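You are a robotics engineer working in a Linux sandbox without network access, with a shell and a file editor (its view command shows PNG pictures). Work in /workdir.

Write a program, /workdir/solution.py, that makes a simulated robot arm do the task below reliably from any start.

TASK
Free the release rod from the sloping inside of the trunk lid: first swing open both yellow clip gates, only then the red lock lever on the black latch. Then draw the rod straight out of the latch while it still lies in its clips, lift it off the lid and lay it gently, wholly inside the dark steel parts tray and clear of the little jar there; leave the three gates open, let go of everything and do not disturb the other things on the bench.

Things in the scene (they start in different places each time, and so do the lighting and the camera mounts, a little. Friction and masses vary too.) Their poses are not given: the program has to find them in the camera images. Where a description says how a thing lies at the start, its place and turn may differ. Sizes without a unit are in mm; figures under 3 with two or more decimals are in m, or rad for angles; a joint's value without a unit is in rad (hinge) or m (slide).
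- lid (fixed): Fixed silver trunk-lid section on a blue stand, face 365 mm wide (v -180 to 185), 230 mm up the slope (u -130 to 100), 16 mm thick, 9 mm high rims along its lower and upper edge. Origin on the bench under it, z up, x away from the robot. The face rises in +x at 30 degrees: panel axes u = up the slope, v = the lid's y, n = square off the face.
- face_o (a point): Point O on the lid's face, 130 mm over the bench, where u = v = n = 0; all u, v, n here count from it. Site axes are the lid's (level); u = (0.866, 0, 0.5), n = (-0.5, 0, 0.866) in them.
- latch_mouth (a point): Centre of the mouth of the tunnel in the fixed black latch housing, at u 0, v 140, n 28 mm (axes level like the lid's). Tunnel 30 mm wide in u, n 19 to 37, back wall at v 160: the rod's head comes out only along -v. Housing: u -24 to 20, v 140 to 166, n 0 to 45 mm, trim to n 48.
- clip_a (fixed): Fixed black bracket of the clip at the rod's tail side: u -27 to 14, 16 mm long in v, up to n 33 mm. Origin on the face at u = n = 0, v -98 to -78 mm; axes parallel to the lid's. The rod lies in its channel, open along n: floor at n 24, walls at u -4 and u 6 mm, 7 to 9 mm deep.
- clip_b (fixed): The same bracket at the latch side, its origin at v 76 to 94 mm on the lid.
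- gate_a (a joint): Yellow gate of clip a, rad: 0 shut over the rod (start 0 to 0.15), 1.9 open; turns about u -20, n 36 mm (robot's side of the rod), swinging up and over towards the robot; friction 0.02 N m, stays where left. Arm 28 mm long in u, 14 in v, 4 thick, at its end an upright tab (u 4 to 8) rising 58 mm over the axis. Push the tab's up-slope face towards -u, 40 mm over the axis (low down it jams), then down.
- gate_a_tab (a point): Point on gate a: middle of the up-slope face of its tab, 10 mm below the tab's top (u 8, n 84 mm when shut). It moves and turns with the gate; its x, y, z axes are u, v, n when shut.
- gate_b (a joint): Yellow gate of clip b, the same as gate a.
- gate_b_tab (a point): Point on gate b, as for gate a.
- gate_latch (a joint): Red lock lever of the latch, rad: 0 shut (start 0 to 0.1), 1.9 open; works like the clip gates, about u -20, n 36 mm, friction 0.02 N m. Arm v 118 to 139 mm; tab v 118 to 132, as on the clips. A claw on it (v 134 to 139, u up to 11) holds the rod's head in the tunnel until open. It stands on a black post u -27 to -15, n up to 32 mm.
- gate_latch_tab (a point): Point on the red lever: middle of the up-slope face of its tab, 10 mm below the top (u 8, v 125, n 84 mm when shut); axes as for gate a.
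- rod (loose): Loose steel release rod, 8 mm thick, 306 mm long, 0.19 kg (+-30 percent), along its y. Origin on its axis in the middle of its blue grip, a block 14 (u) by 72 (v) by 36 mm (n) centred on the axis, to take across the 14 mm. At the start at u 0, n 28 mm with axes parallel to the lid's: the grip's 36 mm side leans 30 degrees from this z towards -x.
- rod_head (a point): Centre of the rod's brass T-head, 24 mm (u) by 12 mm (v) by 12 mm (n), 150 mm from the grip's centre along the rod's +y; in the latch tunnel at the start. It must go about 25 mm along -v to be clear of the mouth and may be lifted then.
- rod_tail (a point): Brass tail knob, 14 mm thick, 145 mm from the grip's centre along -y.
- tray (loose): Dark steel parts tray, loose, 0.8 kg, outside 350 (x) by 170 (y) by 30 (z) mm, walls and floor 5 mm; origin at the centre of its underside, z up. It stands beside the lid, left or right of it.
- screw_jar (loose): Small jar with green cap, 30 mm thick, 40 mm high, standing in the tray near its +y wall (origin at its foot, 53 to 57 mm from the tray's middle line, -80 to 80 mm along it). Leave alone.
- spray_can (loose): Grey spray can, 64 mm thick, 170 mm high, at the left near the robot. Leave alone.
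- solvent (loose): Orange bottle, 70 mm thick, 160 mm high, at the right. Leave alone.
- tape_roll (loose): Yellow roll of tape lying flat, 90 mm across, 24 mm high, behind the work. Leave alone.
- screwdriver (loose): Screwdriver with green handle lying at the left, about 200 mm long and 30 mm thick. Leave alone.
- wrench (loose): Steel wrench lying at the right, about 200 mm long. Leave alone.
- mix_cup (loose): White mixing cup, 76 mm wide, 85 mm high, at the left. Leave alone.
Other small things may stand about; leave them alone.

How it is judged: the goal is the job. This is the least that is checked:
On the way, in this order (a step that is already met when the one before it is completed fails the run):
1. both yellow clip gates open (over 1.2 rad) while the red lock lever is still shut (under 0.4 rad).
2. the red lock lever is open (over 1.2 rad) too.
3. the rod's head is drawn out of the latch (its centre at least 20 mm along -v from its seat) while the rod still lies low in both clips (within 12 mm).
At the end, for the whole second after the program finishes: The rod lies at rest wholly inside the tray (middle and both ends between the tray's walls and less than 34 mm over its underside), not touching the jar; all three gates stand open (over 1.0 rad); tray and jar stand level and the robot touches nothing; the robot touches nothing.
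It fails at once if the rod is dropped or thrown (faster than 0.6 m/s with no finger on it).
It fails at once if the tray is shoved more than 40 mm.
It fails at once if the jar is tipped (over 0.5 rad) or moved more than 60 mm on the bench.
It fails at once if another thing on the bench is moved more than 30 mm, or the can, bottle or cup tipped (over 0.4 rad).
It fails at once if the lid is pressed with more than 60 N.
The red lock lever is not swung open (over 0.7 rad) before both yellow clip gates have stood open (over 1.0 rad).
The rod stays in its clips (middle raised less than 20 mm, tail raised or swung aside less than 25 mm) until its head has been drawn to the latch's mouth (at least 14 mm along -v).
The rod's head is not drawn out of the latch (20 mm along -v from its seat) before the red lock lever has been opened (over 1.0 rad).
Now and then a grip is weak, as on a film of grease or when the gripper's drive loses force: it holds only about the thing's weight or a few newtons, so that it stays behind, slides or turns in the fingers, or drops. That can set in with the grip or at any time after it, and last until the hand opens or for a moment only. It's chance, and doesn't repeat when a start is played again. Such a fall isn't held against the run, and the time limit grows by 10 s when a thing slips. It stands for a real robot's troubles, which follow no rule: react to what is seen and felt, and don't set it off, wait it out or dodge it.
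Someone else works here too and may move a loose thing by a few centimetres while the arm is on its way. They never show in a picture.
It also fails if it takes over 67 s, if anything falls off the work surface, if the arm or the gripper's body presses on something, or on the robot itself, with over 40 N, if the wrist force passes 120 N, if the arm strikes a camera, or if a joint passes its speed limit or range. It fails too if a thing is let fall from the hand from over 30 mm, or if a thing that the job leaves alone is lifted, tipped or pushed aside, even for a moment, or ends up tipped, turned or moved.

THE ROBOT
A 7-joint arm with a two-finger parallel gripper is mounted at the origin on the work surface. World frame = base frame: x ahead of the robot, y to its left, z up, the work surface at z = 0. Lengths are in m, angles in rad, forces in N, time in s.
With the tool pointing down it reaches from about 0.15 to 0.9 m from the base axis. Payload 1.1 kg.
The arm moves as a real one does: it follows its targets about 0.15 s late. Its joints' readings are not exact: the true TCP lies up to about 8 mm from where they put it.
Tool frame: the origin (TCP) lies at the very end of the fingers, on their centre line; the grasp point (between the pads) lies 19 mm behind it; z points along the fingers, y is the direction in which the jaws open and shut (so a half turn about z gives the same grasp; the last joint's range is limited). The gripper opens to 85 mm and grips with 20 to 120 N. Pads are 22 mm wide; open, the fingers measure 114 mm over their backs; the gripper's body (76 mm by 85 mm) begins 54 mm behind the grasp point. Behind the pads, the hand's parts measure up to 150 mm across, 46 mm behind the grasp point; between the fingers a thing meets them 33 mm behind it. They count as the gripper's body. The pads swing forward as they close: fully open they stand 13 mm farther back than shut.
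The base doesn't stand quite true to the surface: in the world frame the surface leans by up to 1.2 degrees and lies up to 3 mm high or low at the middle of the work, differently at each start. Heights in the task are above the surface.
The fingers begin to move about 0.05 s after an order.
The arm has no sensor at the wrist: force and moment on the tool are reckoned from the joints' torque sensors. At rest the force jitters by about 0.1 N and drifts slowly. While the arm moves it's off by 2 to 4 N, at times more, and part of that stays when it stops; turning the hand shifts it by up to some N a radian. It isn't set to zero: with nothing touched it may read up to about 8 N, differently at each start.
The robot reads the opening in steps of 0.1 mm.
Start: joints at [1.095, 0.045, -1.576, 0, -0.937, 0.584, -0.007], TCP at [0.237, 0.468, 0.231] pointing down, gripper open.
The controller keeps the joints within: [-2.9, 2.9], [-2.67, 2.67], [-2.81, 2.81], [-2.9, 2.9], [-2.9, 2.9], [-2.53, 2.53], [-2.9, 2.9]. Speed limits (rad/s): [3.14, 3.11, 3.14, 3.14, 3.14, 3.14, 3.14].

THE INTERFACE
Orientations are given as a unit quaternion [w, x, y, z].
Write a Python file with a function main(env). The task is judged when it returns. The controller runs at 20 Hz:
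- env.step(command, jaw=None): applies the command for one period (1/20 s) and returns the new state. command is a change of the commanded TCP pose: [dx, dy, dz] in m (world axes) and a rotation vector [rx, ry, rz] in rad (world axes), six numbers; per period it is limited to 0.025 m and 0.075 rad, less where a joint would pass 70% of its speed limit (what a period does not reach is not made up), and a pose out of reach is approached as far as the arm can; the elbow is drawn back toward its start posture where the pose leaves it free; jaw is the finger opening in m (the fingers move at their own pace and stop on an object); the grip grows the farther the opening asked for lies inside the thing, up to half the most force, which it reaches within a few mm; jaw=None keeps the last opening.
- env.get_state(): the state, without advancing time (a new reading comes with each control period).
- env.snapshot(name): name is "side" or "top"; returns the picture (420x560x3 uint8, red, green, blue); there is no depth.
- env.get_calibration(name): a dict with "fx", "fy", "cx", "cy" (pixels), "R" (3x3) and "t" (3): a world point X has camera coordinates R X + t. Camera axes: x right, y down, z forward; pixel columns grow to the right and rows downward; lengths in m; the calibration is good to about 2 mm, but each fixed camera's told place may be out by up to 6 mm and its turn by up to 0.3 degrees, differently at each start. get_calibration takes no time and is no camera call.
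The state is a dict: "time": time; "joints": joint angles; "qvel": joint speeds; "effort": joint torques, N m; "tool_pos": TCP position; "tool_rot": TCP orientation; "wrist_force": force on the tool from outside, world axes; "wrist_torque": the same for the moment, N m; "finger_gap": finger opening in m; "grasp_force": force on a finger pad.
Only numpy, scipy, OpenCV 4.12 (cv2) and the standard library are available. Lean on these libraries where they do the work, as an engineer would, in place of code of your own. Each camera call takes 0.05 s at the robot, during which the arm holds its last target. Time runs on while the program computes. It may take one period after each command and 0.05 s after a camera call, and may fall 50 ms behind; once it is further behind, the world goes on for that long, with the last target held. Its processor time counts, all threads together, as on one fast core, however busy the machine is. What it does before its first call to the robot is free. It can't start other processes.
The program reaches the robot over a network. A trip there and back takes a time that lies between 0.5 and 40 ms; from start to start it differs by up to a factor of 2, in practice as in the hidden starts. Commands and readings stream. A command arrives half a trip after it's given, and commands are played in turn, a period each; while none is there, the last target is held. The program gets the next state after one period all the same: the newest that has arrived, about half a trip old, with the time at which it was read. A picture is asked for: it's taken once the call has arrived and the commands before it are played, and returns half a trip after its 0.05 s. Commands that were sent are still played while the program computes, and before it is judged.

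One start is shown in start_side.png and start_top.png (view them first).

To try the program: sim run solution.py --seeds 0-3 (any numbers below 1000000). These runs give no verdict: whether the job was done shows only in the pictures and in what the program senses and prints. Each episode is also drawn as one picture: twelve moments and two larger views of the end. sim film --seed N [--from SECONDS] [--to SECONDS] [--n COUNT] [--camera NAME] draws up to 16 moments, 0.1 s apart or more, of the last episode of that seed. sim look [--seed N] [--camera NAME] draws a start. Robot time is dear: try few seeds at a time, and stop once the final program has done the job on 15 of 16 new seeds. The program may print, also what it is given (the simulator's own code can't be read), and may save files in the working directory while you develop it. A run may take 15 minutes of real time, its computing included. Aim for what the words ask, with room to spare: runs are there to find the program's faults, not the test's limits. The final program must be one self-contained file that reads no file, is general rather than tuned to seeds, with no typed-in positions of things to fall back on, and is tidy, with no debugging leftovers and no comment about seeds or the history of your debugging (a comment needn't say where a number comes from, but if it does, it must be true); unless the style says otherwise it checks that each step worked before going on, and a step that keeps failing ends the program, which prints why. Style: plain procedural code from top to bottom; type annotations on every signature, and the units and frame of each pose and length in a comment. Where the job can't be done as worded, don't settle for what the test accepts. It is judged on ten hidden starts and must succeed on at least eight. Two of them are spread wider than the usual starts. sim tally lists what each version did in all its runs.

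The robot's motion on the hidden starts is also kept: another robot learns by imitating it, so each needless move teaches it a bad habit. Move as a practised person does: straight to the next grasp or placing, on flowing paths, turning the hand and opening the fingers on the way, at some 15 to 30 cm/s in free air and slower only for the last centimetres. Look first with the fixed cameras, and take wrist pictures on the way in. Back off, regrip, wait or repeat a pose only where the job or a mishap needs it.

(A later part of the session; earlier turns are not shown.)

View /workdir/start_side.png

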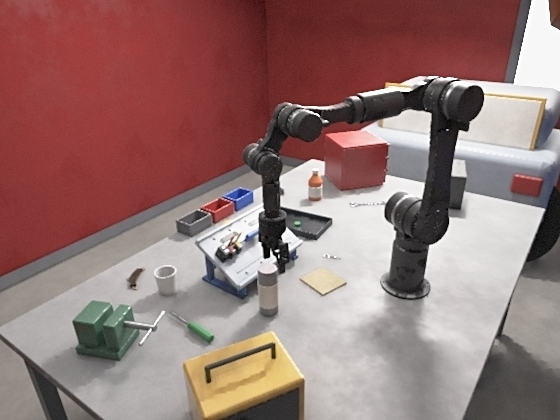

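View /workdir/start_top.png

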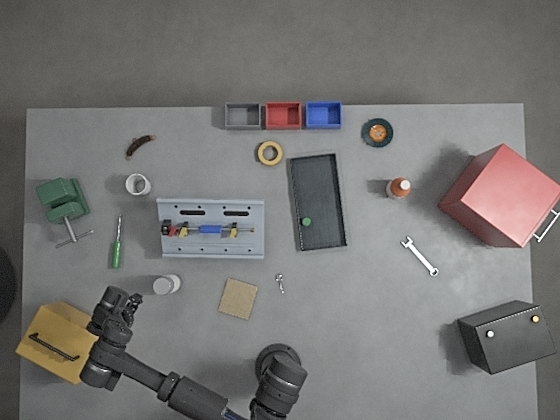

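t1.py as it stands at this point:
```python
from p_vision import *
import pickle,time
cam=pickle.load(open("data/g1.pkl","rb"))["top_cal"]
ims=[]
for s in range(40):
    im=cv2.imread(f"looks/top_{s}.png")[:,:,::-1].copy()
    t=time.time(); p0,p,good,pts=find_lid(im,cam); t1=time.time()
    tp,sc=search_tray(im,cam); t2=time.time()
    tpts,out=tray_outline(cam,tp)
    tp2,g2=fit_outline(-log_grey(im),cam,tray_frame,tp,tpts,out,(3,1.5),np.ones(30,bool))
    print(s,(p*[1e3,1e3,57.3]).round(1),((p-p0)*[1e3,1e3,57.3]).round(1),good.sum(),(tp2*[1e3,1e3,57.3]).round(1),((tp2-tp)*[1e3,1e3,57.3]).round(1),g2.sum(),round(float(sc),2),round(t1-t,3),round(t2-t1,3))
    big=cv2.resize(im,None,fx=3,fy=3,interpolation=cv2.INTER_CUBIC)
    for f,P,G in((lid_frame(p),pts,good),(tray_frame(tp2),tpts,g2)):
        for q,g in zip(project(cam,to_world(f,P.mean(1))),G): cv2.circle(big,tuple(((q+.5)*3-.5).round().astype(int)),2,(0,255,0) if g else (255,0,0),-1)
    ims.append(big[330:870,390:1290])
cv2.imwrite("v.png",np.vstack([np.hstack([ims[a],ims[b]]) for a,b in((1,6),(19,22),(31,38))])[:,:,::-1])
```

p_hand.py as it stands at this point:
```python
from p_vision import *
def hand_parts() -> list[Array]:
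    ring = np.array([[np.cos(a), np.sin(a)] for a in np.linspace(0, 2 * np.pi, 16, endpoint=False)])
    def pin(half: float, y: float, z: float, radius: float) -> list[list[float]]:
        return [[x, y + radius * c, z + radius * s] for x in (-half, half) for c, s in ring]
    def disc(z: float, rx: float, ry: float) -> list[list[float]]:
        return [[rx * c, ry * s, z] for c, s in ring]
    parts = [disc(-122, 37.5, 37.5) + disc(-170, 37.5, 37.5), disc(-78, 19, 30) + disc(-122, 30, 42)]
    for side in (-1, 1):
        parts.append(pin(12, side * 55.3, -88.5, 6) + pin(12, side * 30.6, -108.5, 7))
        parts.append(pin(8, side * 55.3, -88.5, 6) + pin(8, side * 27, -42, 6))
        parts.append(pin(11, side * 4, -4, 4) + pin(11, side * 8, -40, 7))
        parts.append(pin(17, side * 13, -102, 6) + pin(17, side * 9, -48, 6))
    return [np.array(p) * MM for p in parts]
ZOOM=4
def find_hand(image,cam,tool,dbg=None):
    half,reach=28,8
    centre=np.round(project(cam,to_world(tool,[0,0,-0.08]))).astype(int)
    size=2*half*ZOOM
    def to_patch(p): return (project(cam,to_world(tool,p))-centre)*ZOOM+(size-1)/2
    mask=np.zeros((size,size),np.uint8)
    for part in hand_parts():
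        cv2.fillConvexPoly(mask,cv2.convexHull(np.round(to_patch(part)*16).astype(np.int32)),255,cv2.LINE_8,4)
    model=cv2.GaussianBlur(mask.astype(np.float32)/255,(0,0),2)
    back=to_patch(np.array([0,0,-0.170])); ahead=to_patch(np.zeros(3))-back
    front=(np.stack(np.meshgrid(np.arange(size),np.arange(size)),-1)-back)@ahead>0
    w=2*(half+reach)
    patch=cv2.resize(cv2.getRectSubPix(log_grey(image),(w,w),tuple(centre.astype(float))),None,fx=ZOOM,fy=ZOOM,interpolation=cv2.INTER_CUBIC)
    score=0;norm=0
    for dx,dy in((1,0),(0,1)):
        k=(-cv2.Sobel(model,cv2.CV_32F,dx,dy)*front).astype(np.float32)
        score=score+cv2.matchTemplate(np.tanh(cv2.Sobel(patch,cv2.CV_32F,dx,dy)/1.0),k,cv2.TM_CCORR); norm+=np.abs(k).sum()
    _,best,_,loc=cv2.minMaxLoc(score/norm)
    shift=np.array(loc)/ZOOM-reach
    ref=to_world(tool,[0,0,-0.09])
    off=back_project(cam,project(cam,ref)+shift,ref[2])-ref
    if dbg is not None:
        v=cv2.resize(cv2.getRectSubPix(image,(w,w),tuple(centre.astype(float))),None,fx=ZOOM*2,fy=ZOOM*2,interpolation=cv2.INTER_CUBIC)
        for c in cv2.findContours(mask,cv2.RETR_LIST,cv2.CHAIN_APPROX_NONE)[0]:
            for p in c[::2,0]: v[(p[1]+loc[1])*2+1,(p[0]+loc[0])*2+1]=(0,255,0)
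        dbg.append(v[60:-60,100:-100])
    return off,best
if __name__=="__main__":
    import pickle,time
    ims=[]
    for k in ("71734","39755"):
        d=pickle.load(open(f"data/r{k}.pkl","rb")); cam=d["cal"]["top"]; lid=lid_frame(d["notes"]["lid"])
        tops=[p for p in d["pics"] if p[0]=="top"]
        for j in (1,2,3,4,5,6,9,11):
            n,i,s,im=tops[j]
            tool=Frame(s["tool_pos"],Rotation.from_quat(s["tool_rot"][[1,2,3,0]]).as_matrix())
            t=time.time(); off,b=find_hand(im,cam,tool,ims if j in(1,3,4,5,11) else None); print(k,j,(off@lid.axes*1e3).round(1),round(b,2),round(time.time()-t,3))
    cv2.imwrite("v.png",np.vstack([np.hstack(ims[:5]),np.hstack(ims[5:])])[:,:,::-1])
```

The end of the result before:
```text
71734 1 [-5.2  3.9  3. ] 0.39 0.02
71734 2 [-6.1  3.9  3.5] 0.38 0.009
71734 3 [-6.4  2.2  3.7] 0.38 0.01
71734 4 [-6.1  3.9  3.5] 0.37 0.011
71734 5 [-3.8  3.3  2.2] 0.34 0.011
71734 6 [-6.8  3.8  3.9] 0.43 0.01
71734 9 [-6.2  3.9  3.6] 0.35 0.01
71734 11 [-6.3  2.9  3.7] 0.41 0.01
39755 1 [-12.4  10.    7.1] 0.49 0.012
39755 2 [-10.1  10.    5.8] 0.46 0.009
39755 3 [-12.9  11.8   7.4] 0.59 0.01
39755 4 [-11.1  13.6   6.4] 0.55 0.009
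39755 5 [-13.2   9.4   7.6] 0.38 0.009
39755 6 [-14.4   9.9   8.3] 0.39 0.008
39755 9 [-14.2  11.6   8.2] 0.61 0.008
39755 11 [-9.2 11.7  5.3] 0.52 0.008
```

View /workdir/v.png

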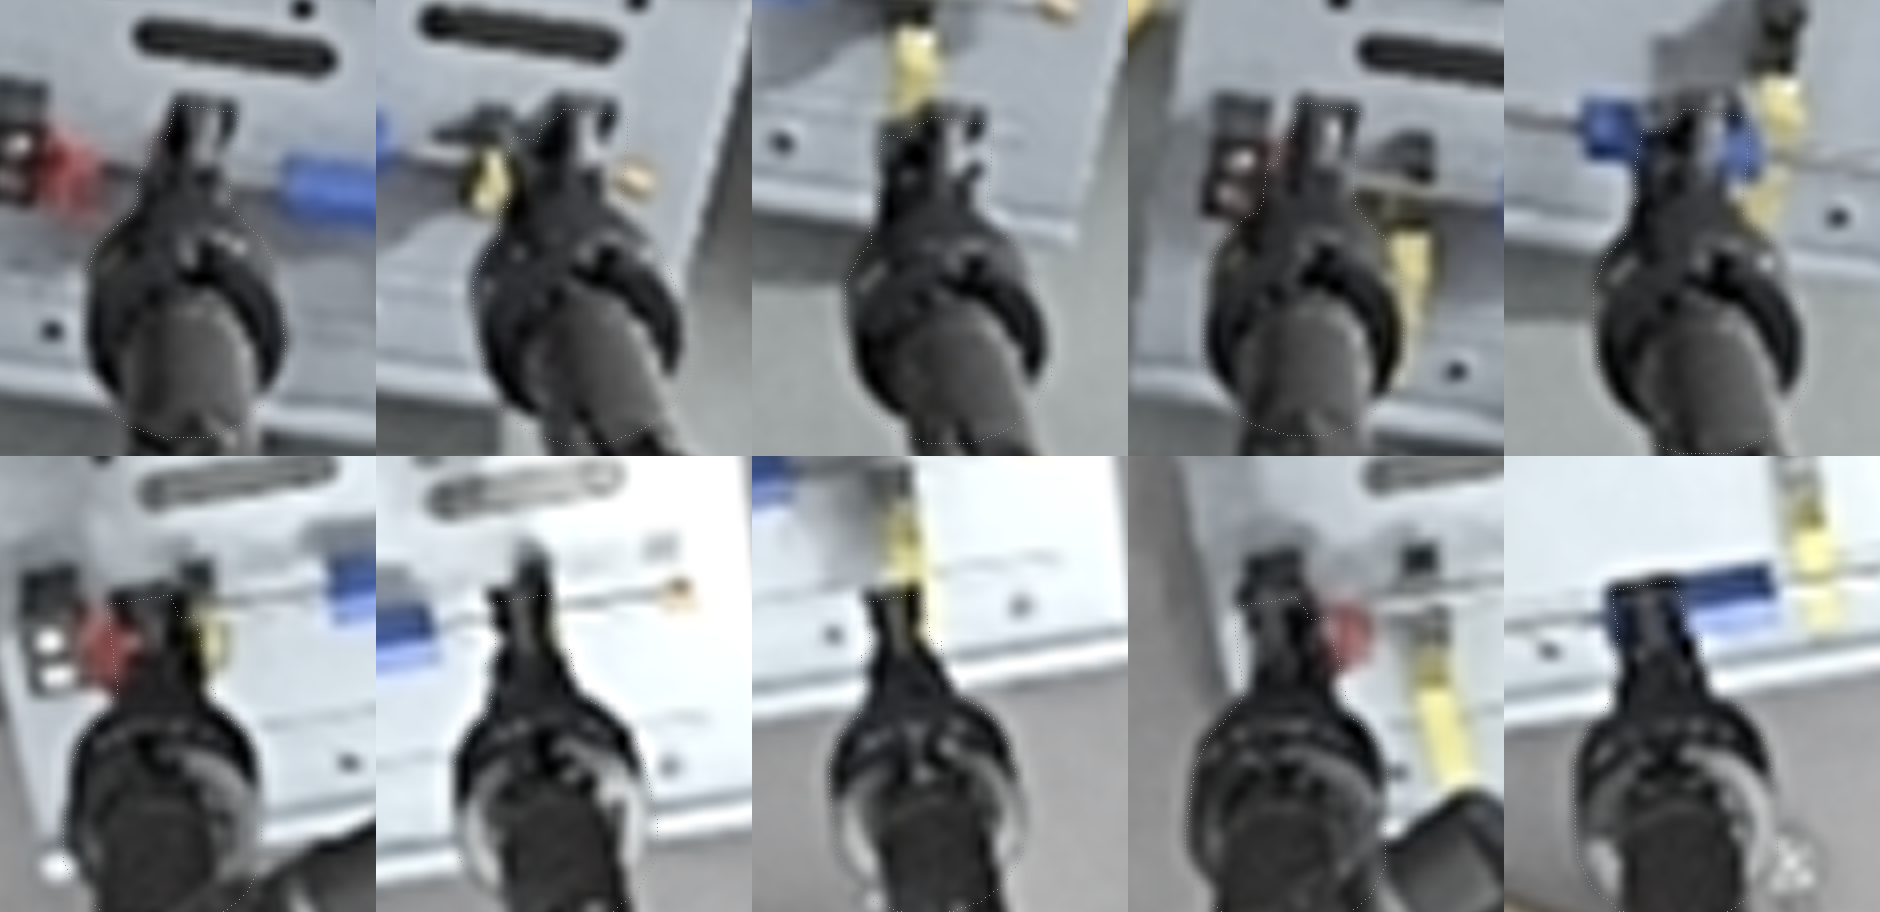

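```bash
cd /workdir; cat > solution.py <<'E'
"""Free the release rod from the trunk lid and lay it in the parts tray.

Lengths are in m and angles in rad, except figures marked mm (these are multiplied by MM).
Frames:
  world  the robot's base frame, as the top camera's calibration gives it
  lid    origin at O on the face; axes u (up the slope), v, n (off the face)
  tray   origin at the centre of its underside; x along it, y towards the jar, z up
  tool   origin at the TCP; x across the pads, y the jaws' travel, z along the fingers
A hand pose is [x, y, z, yaw, tilt_x, tilt_y] in the world: the hand points down with its x axis
at the heading yaw, and is then tilted by the rotation vector (tilt_x, tilt_y, 0).

The camera and the joint readings can disagree by more than the job allows, so the hand, and later
the rod's end, is measured in the same picture as its target and the difference is taken out.
"""
from dataclasses import dataclass
from typing import Any, Callable, NamedTuple

import cv2
import numpy as np
from scipy import ndimage, optimize
from scipy.spatial.transform import Rotation

Array = np.ndarray
Camera = dict[str, Any]

MM = 0.001
PERIOD = 0.05                        # s
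UP = np.array([0.0, 0.0, 1.0])       # world

SLOPE = np.radians(30.0)             # rad, of the lid's face
FACE_HEIGHT = 0.130                  # m, world z of O
ROD_N = 28.0                         # mm, lid n of the rod's axis in its clips
TAIL_V = -145.0                      # mm, lid v of the tail knob before the draw
LEVER_V = 125.0                      # mm, lid v of the red lever's tab
ROD_END = 0.148                      # m, from the rod's middle to the centre of either brass end
TRAY_HALF = np.array([0.175, 0.085])  # m, tray x and y of its outer walls
TRAY_HEIGHT = 0.030                  # m, tray z of its rim
TRAY_WALL = 0.005                    # m, thickness of its walls and floor

GATE_SWING = 1.62                    # rad, well open but short of the hard stop
GRIP_V = 8.0                         # mm from the grip's centre towards the heavier head
GRIP_N = 20.0                        # mm, lid n of the TCP on the grip
DRAW = 29.0                          # mm along lid -v
DRAWN = 23.0                         # mm along lid -v that must be seen before lifting
CARRY_HEIGHT = 0.235                 # m, world z of the TCP that takes the rod over everything
HOVER_HEIGHT = 0.060                 # m, world z of the rod's underside for the look into the tray
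TRAVEL_SPEED = 0.27                  # m/s
TOUCH_SPEED = 0.015                  # m/s
TURN_SPEED = 1.15                    # rad/s
TRIES = 4


class Failure(Exception):
    """A step that cannot be completed; the message says why."""


class Frame(NamedTuple):
    origin: Array   # m, world
    axes: Array     # columns: the frame's axes in the world


class Gate(NamedTuple):
    name: str
    hue: str
    v: float        # mm, lid v of its tab


class Tray(NamedTuple):
    pose: Array     # world x, y (m) and yaw (rad)
    jar: Array      # m, tray frame, top of the jar


class Hold(NamedTuple):
    middle: float   # m, tool x of the rod's middle
    below: float    # m, tool z of the rod's underside
    axis: float     # m, tool z of the rod's axis
    gap: float      # m, finger opening on the rod


class Leg(NamedTuple):
    pose: Array     # hand pose, world
    speed: float    # m/s


@dataclass
class Arm:
    env: Any
    cam: Camera
    state: dict[str, Any]
    target: Array   # the commanded hand pose, in the joint readings' terms
    offset: Array   # m, world: where the camera sees the hand minus where the joints put it


# ---------------------------------------------------------------- geometry

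def to_world(frame: Frame, points: Any) -> Array:
    """World coordinates (m) of points (m) given in the frame."""
    return frame.origin + np.asarray(points) @ frame.axes.T


def to_local(frame: Frame, points: Array) -> Array:
    """Coordinates (m) in the frame of world points (m)."""
    return (points - frame.origin) @ frame.axes


def lid_frame(pose: Array) -> Frame:
    """The lid frame for world x, y (m) and yaw (rad)."""
    axes = Rotation.from_euler("ZY", [pose[2], -SLOPE]).as_matrix()
    return Frame(np.array([pose[0], pose[1], FACE_HEIGHT]), axes)


def tray_frame(pose: Array) -> Frame:
    """The tray frame for world x, y (m) and yaw (rad)."""
    return Frame(np.array([pose[0], pose[1], 0.0]), Rotation.from_euler("Z", pose[2]).as_matrix())


def on_lid(lid: Frame, u: float, v: float, n: float) -> Array:
    """World point (m) at lid u, v, n (mm)."""
    return to_world(lid, np.array([u, v, n]) * MM)


def tab_point(angle: float, rise: float) -> tuple[float, float]:
    """Lid u, n (mm) of the point `rise` mm up a tab's pushed face, the gate open by `angle`."""
    cos, sin = np.cos(angle), np.sin(angle)
    return -20.0 + 28.0 * cos - rise * sin, 36.0 + 28.0 * sin + rise * cos


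def project(cam: Camera, points: Array) -> Array:
    """Pixels (column, row) of world points (m)."""
    seen = points @ cam["R"].T + cam["t"]
    return seen[..., :2] / seen[..., 2:] * [cam["fx"], cam["fy"]] + [cam["cx"], cam["cy"]]


def back_project(cam: Camera, pixels: Array, point: Array, normal: Array = UP) -> Array:
    """World points (m) where the pixels' rays meet the plane through a world point (m)."""
    eye = -cam["R"].T @ cam["t"]
    flat = (pixels - [cam["cx"], cam["cy"]]) / [cam["fx"], cam["fy"]]
    rays = np.concatenate([flat, np.ones_like(flat[..., :1])], axis=-1) @ cam["R"]
    return eye + rays * (((point - eye) @ normal) / (rays @ normal))[..., None]


# ---------------------------------------------------------------- pictures

def sample(channel: Array, pixels: Array) -> Array:
    """The channel's values at fractional pixels."""
    return ndimage.map_coordinates(channel, [pixels[..., 1], pixels[..., 0]], order=1, mode="nearest")


def colour(image: Array, hue: str) -> Array:
    """How strongly each pixel has the hue, nearly independent of brightness; brass is yellow."""
    r, g, b = cv2.split(image.astype(np.float32))
    if hue == "blue":
        excess = b - np.maximum(r, g)
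    elif hue == "green":
        excess = g - np.maximum(r, b)
    elif hue == "red":
        excess = r - np.maximum(g, b) - np.abs(g - b)
    else:
        excess = np.minimum(r, g) - b
    return excess / (np.maximum(np.maximum(r, g), b) + 25.0)


def log_grey(image: Array) -> Array:
    """Brightness on a scale where an edge is as strong in shade as in light."""
    return np.log(cv2.cvtColor(image, cv2.COLOR_RGB2GRAY).astype(np.float32) + 20.0)


def blobs(strength: Array, level: float, smallest: int, largest: int) -> list[Array]:
    """Pixel lists of the connected patches above the level whose area (pixels) is in range."""
    count, labels, stats, _ = cv2.connectedComponentsWithStats((strength > level).astype(np.uint8))
    found = []
    for label in range(1, count):
        x, y, width, height, area = stats[label]
        if smallest <= area <= largest:
            rows, columns = np.nonzero(labels[y:y + height, x:x + width] == label)
            found.append(np.column_stack([columns + x, rows + y]).astype(float))
    return found


def fit_outline(channel: Array, cam: Camera, make_frame: Callable[[Array], Frame], pose: Array,
                edges: list[tuple[Array, Array, Array, int]]) -> tuple[Array, int]:
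    """Refine world x, y (m) and yaw (rad) so that the edges lie where the channel falls outwards.

    An edge is (start, end, outward direction, number of pieces), in m in the thing's own frame.
    Also returns how many pieces agree with the result.
    """
    points = np.concatenate([np.linspace(a, b, 8 * k).reshape(k, 8, 3) for a, b, _, k in edges])
    outward = np.concatenate([np.tile(direction, (k, 1)) for _, _, direction, k in edges])
    for reach in (4.0, 2.0):  # pixels
        frame = make_frame(pose)
        pixels = project(cam, to_world(frame, points))
        normal = project(cam, to_world(frame, points[:, 0] + MM * outward)) - pixels[:, 0]
        normal /= np.linalg.norm(normal, axis=1, keepdims=True)
        shifts = np.arange(-reach - 0.75, reach + 0.76, 0.125)
        profile = sample(channel, pixels[:, :, None] + shifts[:, None] * normal[:, None, None]).mean(axis=1)
        fall = profile[:, :-12] - profile[:, 12:]
        seen = pixels.mean(axis=1) + normal * shifts[6:-6][fall.argmax(axis=1)][:, None]
        sharp = fall.max(axis=1) > 0.08

        def misfit(trial: Array) -> Array:
            placed = project(cam, to_world(make_frame(trial), points.mean(axis=1)))
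            return np.sum((placed - seen) * normal, axis=1) * sharp

        fit = optimize.least_squares(misfit, pose, loss="cauchy", f_scale=0.7, x_scale=[0.01, 0.01, 0.05],
                                     xtol=1e-4, ftol=1e-3, max_nfev=12)
        pose = fit.x
    return pose, int(np.sum(sharp & (np.abs(fit.fun) < 1.0)))


def find_lid(image: Array, cam: Camera) -> tuple[Frame, list[Gate]]:
    """The lid frame and the gates in the order of opening, from the grip, tabs and outline."""
    grip_level, tab_level = UP * (FACE_HEIGHT + 0.026), UP * (FACE_HEIGHT + 0.052)  # m, world
    levers = [back_project(cam, b.mean(axis=0), tab_level) for b in blobs(colour(image, "red"), 0.2, 8, 200)]
    yellow = blobs(colour(image, "yellow"), 0.12, 8, 150)
    edges = [(np.array(a) * MM, np.array(b) * MM, np.array(out), k) for a, b, out, k in (  # mm, lid
        ([-130, -170, 0], [-130, 175, 0], [-1, 0, 0], 10), ([100, -170, 5], [100, 175, 5], [1, 0, 0], 10),
        ([-120, -180, 0], [90, -180, 0], [0, -1, 0], 6), ([-120, 185, 0], [90, 185, 0], [0, 1, 0], 6))]
    silver = log_grey(image) + 4.0 * np.clip(colour(image, "blue"), -0.03, 0.1)

    def under_grip(grip: Array, yaw: float) -> Array:
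        back = ROD_N * MM * np.sin(SLOPE)  # m, level, from the grip to O
        return np.array([grip[0] + back * np.cos(yaw), grip[1] + back * np.sin(yaw), yaw])

    for blob in blobs(colour(image, "blue"), 0.15, 70, 330):
        grip = back_project(cam, blob.mean(axis=0), grip_level)
        for lever in levers:
            dx, dy, _ = lever - grip
            if abs(np.hypot(dx, dy) - LEVER_V * MM) > 0.02:
                continue
            yaw = np.arctan2(-dx, dy) - 0.09  # the lever shows a little down-slope of the rod
            pose, _ = fit_outline(silver, cam, lid_frame, under_grip(grip, yaw), edges)
            lid = lid_frame(under_grip(grip, pose[2]))
            tabs = [to_local(lid, back_project(cam, b.mean(axis=0), tab_level)) / MM for b in yellow]  # mm, lid
            clip_b = [v for u, v, _ in tabs if abs(u) < 30 and 65 < v < 105]
            clip_a = [v for u, v, _ in tabs if abs(u) < 30 and -110 < v < -67]
            if clip_a and clip_b:
                return lid, [Gate("clip gate b", "yellow", float(np.mean(clip_b))),
                             Gate("clip gate a", "yellow", float(np.mean(clip_a))),
                             Gate("lock lever", "red", LEVER_V)]
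    raise Failure("the lid with its rod and gates is not seen")


def gate_is_open(image: Array, cam: Camera, lid: Frame, gate: Gate) -> bool:
    """Whether the gate's colour shows where the outer part of its tab lies once swung over."""
    spots = np.array([[on_lid(lid, u, gate.v + dv, n) for dv in range(-9, 10, 3)]
                      for u, n in (tab_point(GATE_SWING, rise) for rise in (32, 38, 44, 50))])
    return bool(np.median(sample(colour(image, gate.hue), project(cam, spots)).max(axis=1)) > 0.12)


def hand_parts() -> list[Array]:
    """Point sets (m, tool frame) whose convex hulls make up the shut gripper."""
    ring = [(np.cos(a), np.sin(a)) for a in np.linspace(0.0, 2.0 * np.pi, 16, endpoint=False)]

    def pin(half_length: float, y: float, z: float, radius: float) -> list[list[float]]:
        return [[x, y + radius * c, z + radius * s] for x in (-half_length, half_length) for c, s in ring]

    def disc(z: float, radius_x: float, radius_y: float) -> list[list[float]]:
        return [[radius_x * c, radius_y * s, z] for c, s in ring]

    parts = [disc(-124, 36.5, 36.5) + disc(-170, 36.5, 36.5), disc(-78, 18, 30) + disc(-122, 28, 42)]  # mm
    for side in (-1, 1):
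        parts += [pin(11.5, side * 55.3, -88.5, 7) + pin(11.5, side * 30.6, -108.5, 7),
                  pin(8, side * 55.3, -88.5, 7) + pin(8, side * 27, -42, 6),
                  pin(11, side * 4, -4, 4) + pin(11, side * 8, -40, 7),
                  pin(17, side * 13, -102, 6) + pin(17, side * 9, -48, 6)]
    return [np.array(part) * MM for part in parts]


def find_hand(image: Array, cam: Camera, tool: Frame) -> Array | None:
    """Level shift (m, world) from the expected tool frame to the shut, tilted hand as it is seen."""
    zoom, half, reach = 4, 28, 8  # magnification; half the template and search range in pixels
    knuckles = to_world(tool, [0.0, 0.0, -0.09])
    centre = project(cam, knuckles)
    size, window = 2 * half * zoom, 2 * (half + reach)

    def in_template(points: Any) -> Array:
        return (project(cam, to_world(tool, points)) - centre) * zoom + (size - 1) / 2

    mask = np.zeros((size, size), np.uint8)
    for part in hand_parts():
        hull = cv2.convexHull(np.round(in_template(part) * 16).astype(np.int32))
        cv2.fillConvexPoly(mask, hull, 1, cv2.LINE_8, 4)
    model = cv2.GaussianBlur(mask.astype(np.float32), (0, 0), 2)
    flange, tip = in_template([0.0, 0.0, -0.17]), in_template([0.0, 0.0, 0.0])
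    before_flange = (np.dstack(np.meshgrid(np.arange(size), np.arange(size))) - flange) @ (tip - flange) > 0
    patch = cv2.getRectSubPix(log_grey(image), (window, window), tuple(centre))
    patch = cv2.resize(patch, None, fx=zoom, fy=zoom, interpolation=cv2.INTER_CUBIC)
    score, weight = 0.0, 0.0
    for dx, dy in ((1, 0), (0, 1)):
        kernel = -cv2.Sobel(model, cv2.CV_32F, dx, dy) * before_flange
        score = score + cv2.matchTemplate(np.tanh(cv2.Sobel(patch, cv2.CV_32F, dx, dy)), kernel, cv2.TM_CCORR)
        weight += np.abs(kernel).sum()
    _, best, _, place = cv2.minMaxLoc(score / weight)
    if best < 0.18:
        return None
    return back_project(cam, centre + np.array(place) / zoom - reach, knuckles) - knuckles


def fit_tray(image: Array, cam: Camera, pose: Array) -> tuple[Array, int]:
    """Refine the tray's world x, y (m) and yaw (rad) on its dark outline; count the agreeing pieces."""
    eye = to_local(tray_frame(pose), -cam["R"].T @ cam["t"])
    edges = []
    for axis, pieces in ((0, 8), (1, 10)):
        for side in (-1, 1):
            outward = side * np.eye(3)[axis]
            along = np.eye(3)[1 - axis] * (TRAY_HALF[1 - axis] - 0.008)
            wall_shows = eye @ outward > TRAY_HALF[axis]
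            middle = outward * TRAY_HALF[axis] + UP * (0.0 if wall_shows else TRAY_HEIGHT)
            edges.append((middle - along, middle + along, outward, pieces))
    return fit_outline(-log_grey(image), cam, tray_frame, pose, edges)


def search_tray(image: Array, cam: Camera, anchor: Array, yaws: Array) -> tuple[float, Array]:
    """Score and pose (world x, y, yaw) of the best dark rectangle with the anchor (m, world) in its +y half."""
    grey = cv2.GaussianBlur(log_grey(image), (0, 0), 0.8)
    cell = 0.005  # m
    grid = np.stack(np.meshgrid(np.arange(-62, 63) * cell, np.arange(-44, 17) * cell, [TRAY_HEIGHT / 2],
                                indexing="ij"), axis=-1)[:, :, 0]
    half_x, half_y = np.round(TRAY_HALF / cell).astype(int)
    i, j = np.meshgrid(np.arange(36, 89), np.arange(18, 43), indexing="ij")  # cells tried as the centre
    found = []
    for yaw in yaws:
        points = to_world(tray_frame(np.array([anchor[0], anchor[1], yaw])), grid)
        view = cv2.remap(grey, project(cam, points).astype(np.float32), None, cv2.INTER_LINEAR,
                         borderMode=cv2.BORDER_REPLICATE)
        rise_x, rise_y = np.clip(np.gradient(view), -0.15, 0.15)
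        ends, sides = cv2.blur(rise_x, (2 * half_y - 3, 1)), cv2.blur(rise_y, (1, 2 * half_x - 3))
        walls = np.array([ends[i + half_x, j], -ends[i - half_x, j], sides[i, j + half_y], -sides[i, j - half_y]])
        score = (walls.mean(axis=0) + walls.min(axis=0)).ravel()
        best = score.argmax()
        found.append((float(score[best]), np.append(points[i.flat[best], j.flat[best], :2], yaw)))
    return max(found, key=lambda entry: entry[0])


def green_caps(image: Array, cam: Camera) -> list[Array]:
    """World points (m) of everything that looks like the jar's cap."""
    return [back_project(cam, blob.mean(axis=0), UP * 0.045)
            for blob in blobs(colour(image, "green"), 0.13, 25, 130) if np.ptp(blob, axis=0).max() < 14]


def find_tray(image: Array, cam: Camera) -> Tray:
    """The tray, as the dark rectangle around a green cap."""
    yaws = np.radians(np.arange(-180, 180, 4))
    found = [(*search_tray(image, cam, cap, yaws), cap) for cap in green_caps(image, cam)]
    if not found:
        raise Failure("the jar is not seen")
    _, rough, cap = max(found, key=lambda entry: entry[0])
    pose, agreeing = fit_tray(image, cam, rough)
    if agreeing < 12:
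        raise Failure("the tray is not seen")
    return Tray(pose, to_local(tray_frame(pose), cap))


def track_tray(image: Array, cam: Camera, tray: Tray) -> Tray:
    """The tray again, in case it was moved; the arm may hide much of it."""
    pose, agreeing = fit_tray(image, cam, tray.pose)
    anchor = to_world(tray_frame(tray.pose), [0.0, 0.07, 0.0])
    _, rough = search_tray(image, cam, anchor, tray.pose[2] + np.radians(np.arange(-18, 19, 3)))
    other, other_agreeing = fit_tray(image, cam, rough)
    if other_agreeing > agreeing + 3:
        pose = other
    if np.all(np.abs(pose - tray.pose) < [0.005, 0.005, 0.03]):
        pose = tray.pose
    caps = [to_local(tray_frame(pose), cap) for cap in green_caps(image, cam)]
    return Tray(pose, next((cap for cap in caps if np.all(np.abs(cap[:2]) < TRAY_HALF)), tray.jar))


def brass_spots(image: Array) -> Array:
    """Pixels of the small yellow patches that may be the rod's ends."""
    return np.reshape([blob.mean(axis=0) for blob in blobs(colour(image, "yellow"), 0.11, 4, 60)], (-1, 2))


def find_end(spots: Array, cam: Camera, expected: Array, along: Array, reach: tuple[float, float]) -> Array | None:
    """The brass end (m, world) nearest to the expected world point, within reach (m) along and across the rod."""
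    misses = back_project(cam, spots, expected) - expected
    near = [miss for miss in misses
            if abs(miss @ along) < reach[0] and np.linalg.norm(np.cross(miss, along)) < reach[1]]
    return expected + min(near, key=np.linalg.norm) if near else None


def seen_draw(image: Array, cam: Camera, lid: Frame) -> float | None:
    """How far (mm along lid -v) the tail knob has moved, if it is seen in line with the clips."""
    tail = find_end(brass_spots(image), cam, on_lid(lid, 0, TAIL_V - 15, ROD_N), lid.axes[:, 1], (0.028, 0.012))
    return None if tail is None else TAIL_V - to_local(lid, tail)[1] / MM


def find_loose_rod(image: Array, cam: Camera, lid: Frame) -> tuple[Array, Array, Frame]:
    """The rod's middle (m, world), its direction, and the surface it lies on: the lid's face or the bench."""
    spots = brass_spots(image)
    found = []
    for blob in blobs(colour(image, "blue"), 0.15, 30, 330):
        u, v, _ = to_local(lid, back_project(cam, blob.mean(axis=0), on_lid(lid, 0, 0, 15), lid.axes[:, 2])) / MM
        surface = lid if -135 < u < 100 and -180 < v < 185 else Frame(np.zeros(3), np.eye(3))
        normal = surface.axes[:, 2]
        level = surface.origin + 0.015 * normal
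        points = back_project(cam, blob, level, normal)
        middle = points.mean(axis=0)
        along = np.linalg.svd(points - middle, full_matrices=False)[2][0]
        ends = [find_end(spots, cam, middle + side * ROD_END * along, along, (0.03, 0.03)) for side in (-1, 1)]
        seen = sum(end is not None for end in ends)
        if seen:
            first, last = (middle if end is None else back_project(cam, project(cam, end), level, normal)
                           for end in ends)
            found.append((seen, len(blob), middle, (last - first) / np.linalg.norm(last - first), surface))
    if not found:
        raise Failure("the rod is not seen")
    return max(found, key=lambda entry: entry[:2])[2:]


# ---------------------------------------------------------------- motion

def orientation(pose: Array) -> Rotation:
    """The tool's orientation in the world for a hand pose."""
    return Rotation.from_rotvec([pose[4], pose[5], 0.0]) * Rotation.from_euler("ZX", [pose[3], np.pi])


def attitude(arm: Arm, normal: Array, along: Array, place: Array) -> Array:
    """Yaw and tilt (rad) that point the hand against the normal with its x axis in line with `along`.

    Of the two such turns it takes the nearer that keeps the last joint in range at the place (m, world).
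    """
    axis = np.cross(UP, normal)
    tilt = axis / np.sinc(np.arccos(normal[2]) / np.pi)
    level = Rotation.from_rotvec(-tilt).apply(along)
    yaws = np.arctan2(level[1], level[0]) + np.pi * np.arange(-2, 3)
    yaws = yaws[np.abs(yaws - np.arctan2(place[1], place[0])) < 1.95]
    return np.array([yaws[np.abs(yaws - arm.target[3]).argmin()], tilt[0], tilt[1]])


def leg(point: Array, turn: Array, speed: float) -> Leg:
    """A straight piece of path to a world point (m) with yaw and tilt (rad), at a speed in m/s."""
    return Leg(np.concatenate([point, turn]), speed)


def goal(arm: Arm) -> Array:
    """The commanded TCP (m, world)."""
    return arm.target[:3] + arm.offset


def tool_frame(arm: Arm) -> Frame:
    """The tool frame in the world, as read and corrected."""
    axes = Rotation.from_quat(np.roll(arm.state["tool_rot"], -1)).as_matrix()
    return Frame(arm.state["tool_pos"] + arm.offset, axes)


def connect(env: Any) -> Arm:
    """The arm at its start, pointing down."""
    state = env.get_state()
    x_axis = Rotation.from_quat(np.roll(state["tool_rot"], -1)).apply([1.0, 0.0, 0.0])
    target = np.concatenate([state["tool_pos"], [np.arctan2(x_axis[1], x_axis[0]), 0.0, 0.0]])
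    return Arm(env, env.get_calibration("top"), state, target, np.zeros(3))


def send(arm: Arm, target: Array, jaw: float | None = None) -> None:
    """Command a hand pose (in the readings' terms) and a finger opening (m) for one period."""
    turn = (orientation(target) * orientation(arm.target).inv()).as_rotvec()
    arm.state = arm.env.step(np.concatenate([target[:3] - arm.target[:3], turn]), jaw)
    arm.target = target


def follow(arm: Arm, legs: list[Leg], jaw: float | None = None, blend: int = 5,
           stop: Callable[[], bool] | None = None) -> bool:
    """Run through the legs with corners rounded over `blend` periods; True if `stop` cut it short."""
    poses, times = [arm.target], [0.0]
    for pose, speed in legs:
        poses.append(pose - np.append(arm.offset, np.zeros(3)))
        change = poses[-1] - poses[-2]
        times.append(times[-1] + max(np.linalg.norm(change[:3]) / speed, np.linalg.norm(change[3:]) / TURN_SPEED))
    ticks = np.arange(2 - blend, np.ceil(times[-1] / PERIOD) + blend) * PERIOD
    path = np.column_stack([np.convolve(np.interp(ticks, times, column), np.ones(blend) / blend, "valid")
                            for column in np.transpose(poses)])
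    for target in path:
        send(arm, target, jaw)
        if stop is not None and stop():
            return True
    return False


def wait(arm: Arm, done: Callable[[], bool], periods: int, jaw: float | None = None) -> None:
    """Hold the target until `done`, for at most so many periods."""
    for _ in range(periods):
        send(arm, arm.target, jaw)
        if done():
            return


def catch_up(arm: Arm, lag: float, periods: int = 4) -> None:
    """Let the hand come within `lag` (m) of its target."""
    wait(arm, lambda: bool(np.linalg.norm(arm.state["tool_pos"] - arm.target[:3]) < lag), periods)


def force_guard(arm: Arm, direction: Array, limit: float) -> Callable[[], bool]:
    """A test for the force on the tool along a world direction having grown by the limit (N) from now."""
    rest = arm.state["wrist_force"]
    return lambda: bool((arm.state["wrist_force"] - rest) @ direction > limit)


def unload(arm: Arm, direction: Array, relief: float = 0.0) -> None:
    """Along a world direction, put the target where the hand is, plus a relief (m)."""
    shift = direction * ((arm.state["tool_pos"] - arm.target[:3]) @ direction + relief)
    send(arm, arm.target + np.append(shift, np.zeros(3)))


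def look(arm: Arm) -> Array:
    """A top picture, with the arm's state brought up to its time."""
    image = arm.env.snapshot("top")
    arm.state = arm.env.get_state()
    return image


def holds_nothing(arm: Arm) -> bool:
    """Whether the fingers have closed past the rod's thickness."""
    return bool(arm.state["finger_gap"] < 0.004)


def close_fingers(arm: Arm) -> None:
    """Grip, then give way along the jaws so that the arm does not strain against what it holds."""
    wait(arm, lambda: arm.state["grasp_force"] > 40.0 or holds_nothing(arm), 14, jaw=0.0)
    unload(arm, tool_frame(arm).axes[:, 1])


def open_fingers(arm: Arm, opening: float) -> None:
    """Open to a width (m) and wait until the fingers are nearly there."""
    wait(arm, lambda: arm.state["finger_gap"] > opening - 0.008, 12, jaw=opening)


# ---------------------------------------------------------------- the job

def rise_off_lid(arm: Arm, lid: Frame, turn: Array) -> Leg:
    """The leg straight off the face to above the open gates."""
    u, v, n = to_local(lid, goal(arm)) / MM
    return leg(on_lid(lid, u, v, max(n, 90.0)), turn, 0.15)


def reach_first_gate(arm: Arm, lid: Frame, gate: Gate, turn: Array) -> None:
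    """Arc over the bench to above the gate's tab, high enough for an arm that is not yet corrected."""
    above = on_lid(lid, 34, gate.v, 116)
    halfway = (goal(arm) + above) / 2 + 0.03 * UP
    follow(arm, [leg(halfway, (arm.target[3:] + turn) / 2, TRAVEL_SPEED), leg(above, turn, TRAVEL_SPEED)],
           jaw=0.0, blend=9)


def reach_next_gate(arm: Arm, lid: Frame, gate: Gate, turn: Array) -> None:
    """Cross over the rod and come in sideways behind the gate's tab."""
    v = to_local(lid, goal(arm))[1] / MM
    legs = [rise_off_lid(arm, lid, turn)]
    if abs(gate.v - v) > 100:
        legs.append(leg(on_lid(lid, 34, gate.v - 50 * np.sign(gate.v - v), 82), turn, TRAVEL_SPEED))
    else:
        legs += [leg(on_lid(lid, u, at, 118), turn, 0.2) for u, at in ((-20, v), (34, gate.v))]
    follow(arm, legs + [leg(on_lid(lid, 32, gate.v, 76), turn, 0.2)], jaw=0.0)


def push_gate(arm: Arm, lid: Frame, gate: Gate, turn: Array) -> None:
    """Swing the gate over with the shut fingertips, which drift outwards on the tab so that it cannot jam."""
    legs = [leg(on_lid(lid, 30, gate.v, 76), turn, 0.15)]
    for angle in np.linspace(0.0, GATE_SWING, 10):
        u, n = tab_point(angle, 40.0 + 5.0 * angle)
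        legs.append(leg(on_lid(lid, u + 7.5, gate.v, n), turn, 0.10 if angle < 1.3 else 0.05))  # 7.5 mm: fingertip
    normal = lid.axes[:, 2]
    if follow(arm, legs, blend=3, stop=force_guard(arm, normal, 18.0)):
        unload(arm, normal, 0.002)
    else:
        catch_up(arm, 0.003, 3)


def straddle_grip(arm: Arm, lid: Frame, turn: Array, drawn: float) -> None:
    """Bring the opening fingers down on both sides of the grip of the rod, `drawn` mm along lid -v."""
    v = GRIP_V - drawn
    follow(arm, [rise_off_lid(arm, lid, turn)] if to_local(lid, goal(arm))[2] < 0.09 else [], blend=2)
    follow(arm, [leg(on_lid(lid, 0, v, 80), turn, TRAVEL_SPEED), leg(on_lid(lid, 0, v, 45), turn, 0.15),
                 leg(on_lid(lid, 0, v, GRIP_N), turn, 0.08)], jaw=0.045)


def open_gates(arm: Arm, lid: Frame, gates: list[Gate], turn: Array) -> None:
    """Open the gates in order, seeing each open from the next stop; ends astride the rod's grip."""
    offsets: list[Array] = []
    setbacks, index = 0, 0
    reach_first_gate(arm, lid, gates[0], turn)
    while True:
        catch_up(arm, 0.006)
        image = look(arm)
        if index < len(gates):
            shift = find_hand(image, arm.cam, tool_frame(arm))
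            if shift is not None:
                offsets.append(arm.offset + shift)
            if not offsets:
                raise Failure("the hand is not seen over the lid")
            arm.offset = np.mean(offsets, axis=0)
        if index > 0 and not gate_is_open(image, arm.cam, lid, gates[index - 1]):
            index, setbacks = index - 1, setbacks + 1
            if setbacks == TRIES:
                raise Failure(f"the {gates[index].name} does not open")
        elif index == len(gates):
            return
        else:
            push_gate(arm, lid, gates[index], turn)
            index += 1
        if index < len(gates):
            reach_next_gate(arm, lid, gates[index], turn)
        else:
            straddle_grip(arm, lid, turn, 0.0)


def draw_rod(arm: Arm, lid: Frame, turn: Array, drawn: float) -> tuple[Hold, Array]:
    """Grip the straddled rod, already `drawn` mm out, and slide it along lid -v until its head is seen free.

    Returns the hold and the picture that showed it.
    """
    v_axis, normal = lid.axes[:, 1], lid.axes[:, 2]
    for _ in range(TRIES):
        seated = goal(arm)
        close_fingers(arm)
        if drawn < DRAWN:
            pulled = goal(arm) - (DRAW - drawn) * MM * v_axis + 1.2 * MM * normal
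            follow(arm, [leg(pulled, turn, 0.06)], blend=3, stop=force_guard(arm, v_axis, 25.0))
            catch_up(arm, 0.003)
        image = look(arm)
        drawn = seen_draw(image, arm.cam, lid)
        if drawn is None:
            raise Failure("the rod's tail is not seen in line with the clips")
        if drawn >= DRAWN and not holds_nothing(arm):
            tool = tool_frame(arm)
            middle = to_local(tool, on_lid(lid, 0, TAIL_V - drawn + ROD_END / MM, ROD_N))[0]
            axis = (GRIP_N - ROD_N) * MM
            return Hold(middle, axis + 0.018, axis, arm.state["finger_gap"]), image
        print(f"the rod stayed behind, {drawn:.0f} mm out: gripping again")
        open_fingers(arm, 0.035)
        again = seated + (GRIP_V - drawn - to_local(lid, seated)[1] / MM) * MM * v_axis
        follow(arm, [leg(again, turn, 0.1)], blend=3)
        catch_up(arm, 0.002)
    raise Failure("the rod does not come out of the latch")


def resting_place(tray: Tray) -> Array:
    """World point (m) on the tray's floor for the rod's middle, with room for the fingers beside the jar."""
    side = np.sign(tray.jar[1])
    return to_world(tray_frame(tray.pose), [0.0, side * min(abs(tray.jar[1]) - 0.065, 0.0), TRAY_WALL])


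def hand_over(arm: Arm, tray: Tray, hold: Hold) -> tuple[Array, Array]:
    """The TCP (m, world) and the yaw and tilt (rad) at which the held rod rests in its place."""
    place = resting_place(tray)
    turn = attitude(arm, UP, tray_frame(tray.pose).axes[:, 0], place)
    heading = np.array([np.cos(turn[0]), np.sin(turn[0]), 0.0])
    return place - hold.middle * heading + hold.below * UP, turn


def carry_rod(arm: Arm, tray: Tray, hold: Hold) -> bool:
    """Lift the rod, turn it on the way and bring it low over the tray; False if it is lost."""
    start, start_turn = goal(arm), arm.target[3:]
    rest, turn = hand_over(arm, tray, hold)
    lifted = start - 0.03 * tool_frame(arm).axes[:, 2]
    clear = np.append(lifted[:2], max(CARRY_HEIGHT - 0.02, lifted[2]))
    over = np.append(rest[:2], CARRY_HEIGHT - 0.02)
    crest = (clear + over) / 2 + 0.03 * UP
    legs = [leg(lifted, start_turn, 0.09), leg(clear, start_turn, 0.2),
            leg(crest, (start_turn + turn) / 2, TRAVEL_SPEED), leg(over, turn, TRAVEL_SPEED),
            leg(rest + (HOVER_HEIGHT - TRAY_WALL) * UP, turn, 0.22)]
    if follow(arm, legs, blend=7, stop=lambda: holds_nothing(arm)):
        return False
    catch_up(arm, 0.006)
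    return not holds_nothing(arm)


def seen_rod_shift(arm: Arm, image: Array, middle: Array, along: Array) -> Array | None:
    """Level shift (m, world) of the rod's visible ends from a rod expected at `middle` (m, world)."""
    spots = brass_spots(image)
    shifts = []
    for side in (-1, 1):
        expected = middle + side * ROD_END * along
        end = find_end(spots, arm.cam, expected, along, (0.045, 0.025))
        if end is not None:
            shifts.append(end - expected)
    return np.mean(shifts, axis=0) if shifts else None


def lay_rod(arm: Arm, tray: Tray, hold: Hold) -> Tray:
    """Line the rod up with the tray as both are seen, lower it until it is felt to rest, and let go."""
    for _ in range(TRIES):
        image = look(arm)
        tool = tool_frame(arm)
        shift = seen_rod_shift(arm, image, to_world(tool, [hold.middle, 0.0, hold.axis]), tool.axes[:, 0])
        if shift is not None:
            arm.offset = arm.offset + shift
        tray = track_tray(image, arm.cam, tray)
        rest, turn = hand_over(arm, tray, hold)
        hover = rest + (HOVER_HEIGHT - TRAY_WALL) * UP
        bumped, landed = force_guard(arm, UP, 12.0), force_guard(arm, UP, 5.0)
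        aside = np.linalg.norm((goal(arm) - rest)[:2])
        legs = [leg(hover, turn, 0.15)] if aside > 0.015 else []
        legs += [leg(rest + 0.035 * UP, turn, 0.1), leg(rest + 0.011 * UP, turn, 0.05),
                 leg(rest - 0.02 * UP, turn, TOUCH_SPEED)]
        touched = follow(arm, legs, blend=3, stop=lambda: holds_nothing(arm) or bumped()
                         or (landed() and tool_frame(arm).origin[2] < rest[2] + 0.012))
        unload(arm, UP)
        if holds_nothing(arm) or (touched and tool_frame(arm).origin[2] < rest[2] + 0.025):
            open_fingers(arm, hold.gap + 0.02)
            follow(arm, [leg(goal(arm) + 0.07 * UP, turn, 0.18)])
            return tray
        print("the rod did not come to rest on the tray's floor: lifting it to look again")
        follow(arm, [leg(hover, turn, 0.1)])
        catch_up(arm, 0.004)
    raise Failure("the rod cannot be set down in the tray")


def rod_is_home(tray: Tray, middle: Array, along: Array) -> bool:
    """Whether a rod with this middle (m, world) and direction lies between the walls and off the jar."""
    frame = tray_frame(tray.pose)
    tips = to_local(frame, middle + np.outer([-1, 1], along) * (ROD_END + 0.006))[:, :2]
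    from_jar = abs(np.cross(along, to_world(frame, tray.jar) - middle)[2])
    return bool(np.all(np.abs(tips) < TRAY_HALF - TRAY_WALL - 0.002) and from_jar > 0.03)


def step_aside(arm: Arm) -> Array:
    """Draw the empty hand up and back towards the base; returns the freed view of the bench."""
    start = goal(arm)
    heading = np.arctan2(start[1], start[0])
    back = np.array([0.28 * np.cos(heading), 0.28 * np.sin(heading), 0.30])  # m, world
    raised = np.append(start[:2], max(start[2], CARRY_HEIGHT))
    follow(arm, [leg(raised, arm.target[3:], TRAVEL_SPEED),
                 leg(back, np.array([arm.target[3], 0.0, 0.0]), TRAVEL_SPEED)], jaw=0.06, blend=7)
    catch_up(arm, 0.02)
    return look(arm)


def pick_loose_rod(arm: Arm, middle: Array, along: Array, surface: Frame) -> Hold:
    """Take the rod by its grip (m, world), feeling for the surface it lies on with the fingertips."""
    normal = surface.axes[:, 2]
    turn = attitude(arm, normal, along, middle)
    foot = middle - normal * to_local(surface, middle)[2]
    above = foot + 0.09 * normal
    follow(arm, [leg(np.append(above[:2], max(above[2], CARRY_HEIGHT)), turn, TRAVEL_SPEED),
                 leg(above, turn, 0.2)], jaw=0.06, blend=7)
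    legs = [leg(foot + 0.04 * normal, turn, 0.1), leg(foot - 0.02 * normal, turn, 0.02)]
    follow(arm, legs, blend=3, stop=force_guard(arm, normal, 6.0))
    unload(arm, normal, 0.008)  # m: the pads swing forward as they close
    catch_up(arm, 0.002)
    close_fingers(arm)
    gap = arm.state["finger_gap"]
    return Hold(0.0, 0.003, 0.003 - (0.007 if gap > 0.025 else 0.018), gap)


def take_rod_again(arm: Arm, image: Array, lid: Frame, middle: Array, along: Array, surface: Frame) -> Hold:
    """Grip the rod anew where it was seen, with its middle (m, world) in the clips or anywhere else."""
    drawn = seen_draw(image, arm.cam, lid)
    if drawn is None or surface is not lid or abs(along @ lid.axes[:, 1]) < np.cos(0.04):
        return pick_loose_rod(arm, middle, along, surface)
    turn = attitude(arm, lid.axes[:, 2], lid.axes[:, 1], middle)
    straddle_grip(arm, lid, turn, drawn)
    catch_up(arm, 0.003)
    return draw_rod(arm, lid, turn, drawn)[0]


def do_job(arm: Arm) -> None:
    """Open the gates, draw the rod and bring it into the tray, fetching it again if it slips."""
    image = look(arm)
    lid, gates = find_lid(image, arm.cam)
    tray = find_tray(image, arm.cam)
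    turn = attitude(arm, lid.axes[:, 2], lid.axes[:, 1], on_lid(lid, -60, gates[1].v, 60))
    open_gates(arm, lid, gates, turn)
    hold, image = draw_rod(arm, lid, turn, 0.0)
    tray = track_tray(image, arm.cam, tray)
    for _ in range(TRIES):
        if not holds_nothing(arm) and carry_rod(arm, tray, hold):
            tray = lay_rod(arm, tray, hold)
            image = look(arm)
            along = tray_frame(tray.pose).axes[:, 0]
            middle = resting_place(tray) + 0.015 * UP
            shift = seen_rod_shift(arm, image, middle, along)
            if shift is not None and rod_is_home(tray, middle + shift, along):
                break
        print("the rod is neither in the hand nor seen in the tray: looking for it")
        image = step_aside(arm)
        tray = track_tray(image, arm.cam, tray)
        middle, along, surface = find_loose_rod(image, arm.cam, lid)
        if surface is not lid and rod_is_home(tray, middle, along):
            break
        hold = take_rod_again(arm, image, lid, middle, along, surface)
    else:
        raise Failure("the rod keeps ending up outside the tray")
    for gate in gates:
        if not gate_is_open(image, arm.cam, lid, gate):
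            raise Failure(f"the rod is in the tray, but the {gate.name} is not seen open")


def main(env: Any) -> None:
    try:
        do_job(connect(env))
    except Failure as failure:
        print(f"stopped: {failure}")
    else:
        print("done: the rod lies in the tray and the three gates are open")
E
cat > t2.py <<'E'
from solution import *
import pickle,time
np.set_printoptions(suppress=True,linewidth=200,precision=1,floatmode="fixed")
cam=pickle.load(open("data/g1.pkl","rb"))["top_cal"]
for s in range(40):
    im=cv2.imread(f"looks/top_{s}.png")[:,:,::-1].copy()
    t=time.time(); lid,g=find_lid(im,cam); tr=find_tray(im,cam); t=time.time()-t
    tail=find_end(brass_spots(im),cam,on_lid(lid,0,-145,28),lid.axes[:,1],(0.028,0.012))
    m,a,sf=find_loose_rod(im,cam,lid)
    cs=np.array([on_lid(lid,u,v,0) for u in np.linspace(-130,100,10) for v in(-180,185)]); loc=np.abs(to_local(tray_frame(tr.pose),cs))[:,:2]-TRAY_HALF
    print(s,np.array([x.v for x in g]),None if tail is None else to_local(lid,tail)/MM,[gate_is_open(im,cam,lid,x) for x in g],tr.jar/MM,fit_tray(im,cam,tr.pose)[1],"gap %.0f"%(loc.max(1).min()/MM),"%.2f"%t, to_local(lid,m)/MM)
for k in ("71734","39755"):
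    d=pickle.load(open(f"data/r{k}.pkl","rb")); cam=d["cal"]["top"]
    tops=[p for p in d["pics"] if p[0]=="top"]; lid,g=find_lid(tops[0][3],cam); tr=find_tray(tops[0][3],cam); print(g,tr,lid.origin*1e3-np.append(d["notes"]["lid"][:2]*1e3,0))
    for n,i,s,im in tops:
        t=time.time(); t2=track_tray(im,cam,tr); t=time.time()-t
        rng=np.random.default_rng(0)
        errs=[(track_tray(im,cam,Tray(tr.pose+[.035*np.cos(a),.035*np.sin(a),.1*np.sin(3*a)],tr.jar)).pose-tr.pose)*[1e3,1e3,57] for a in np.arange(8)*.785]
        print("%.1f"%s["time"],[gate_is_open(im,cam,lid,x) for x in g],seen_draw(im,cam,lid),(t2.pose-tr.pose)*[1e3,1e3,57],np.abs(errs).max(0),"%.2f"%t)
E
python3 t2.py
```

```text
Traceback (most recent call last):
  File "/workdir/t2.py", line 9, in <module>
    m,a,sf=find_loose_rod(im,cam,lid)
           ~~~~~~~~~~~~~~^^^^^^^^^^^^
  File "/workdir/solution.py", line 406, in find_loose_rod
    raise Failure("the rod is not seen")
solution.Failure: the rod is not seen
```

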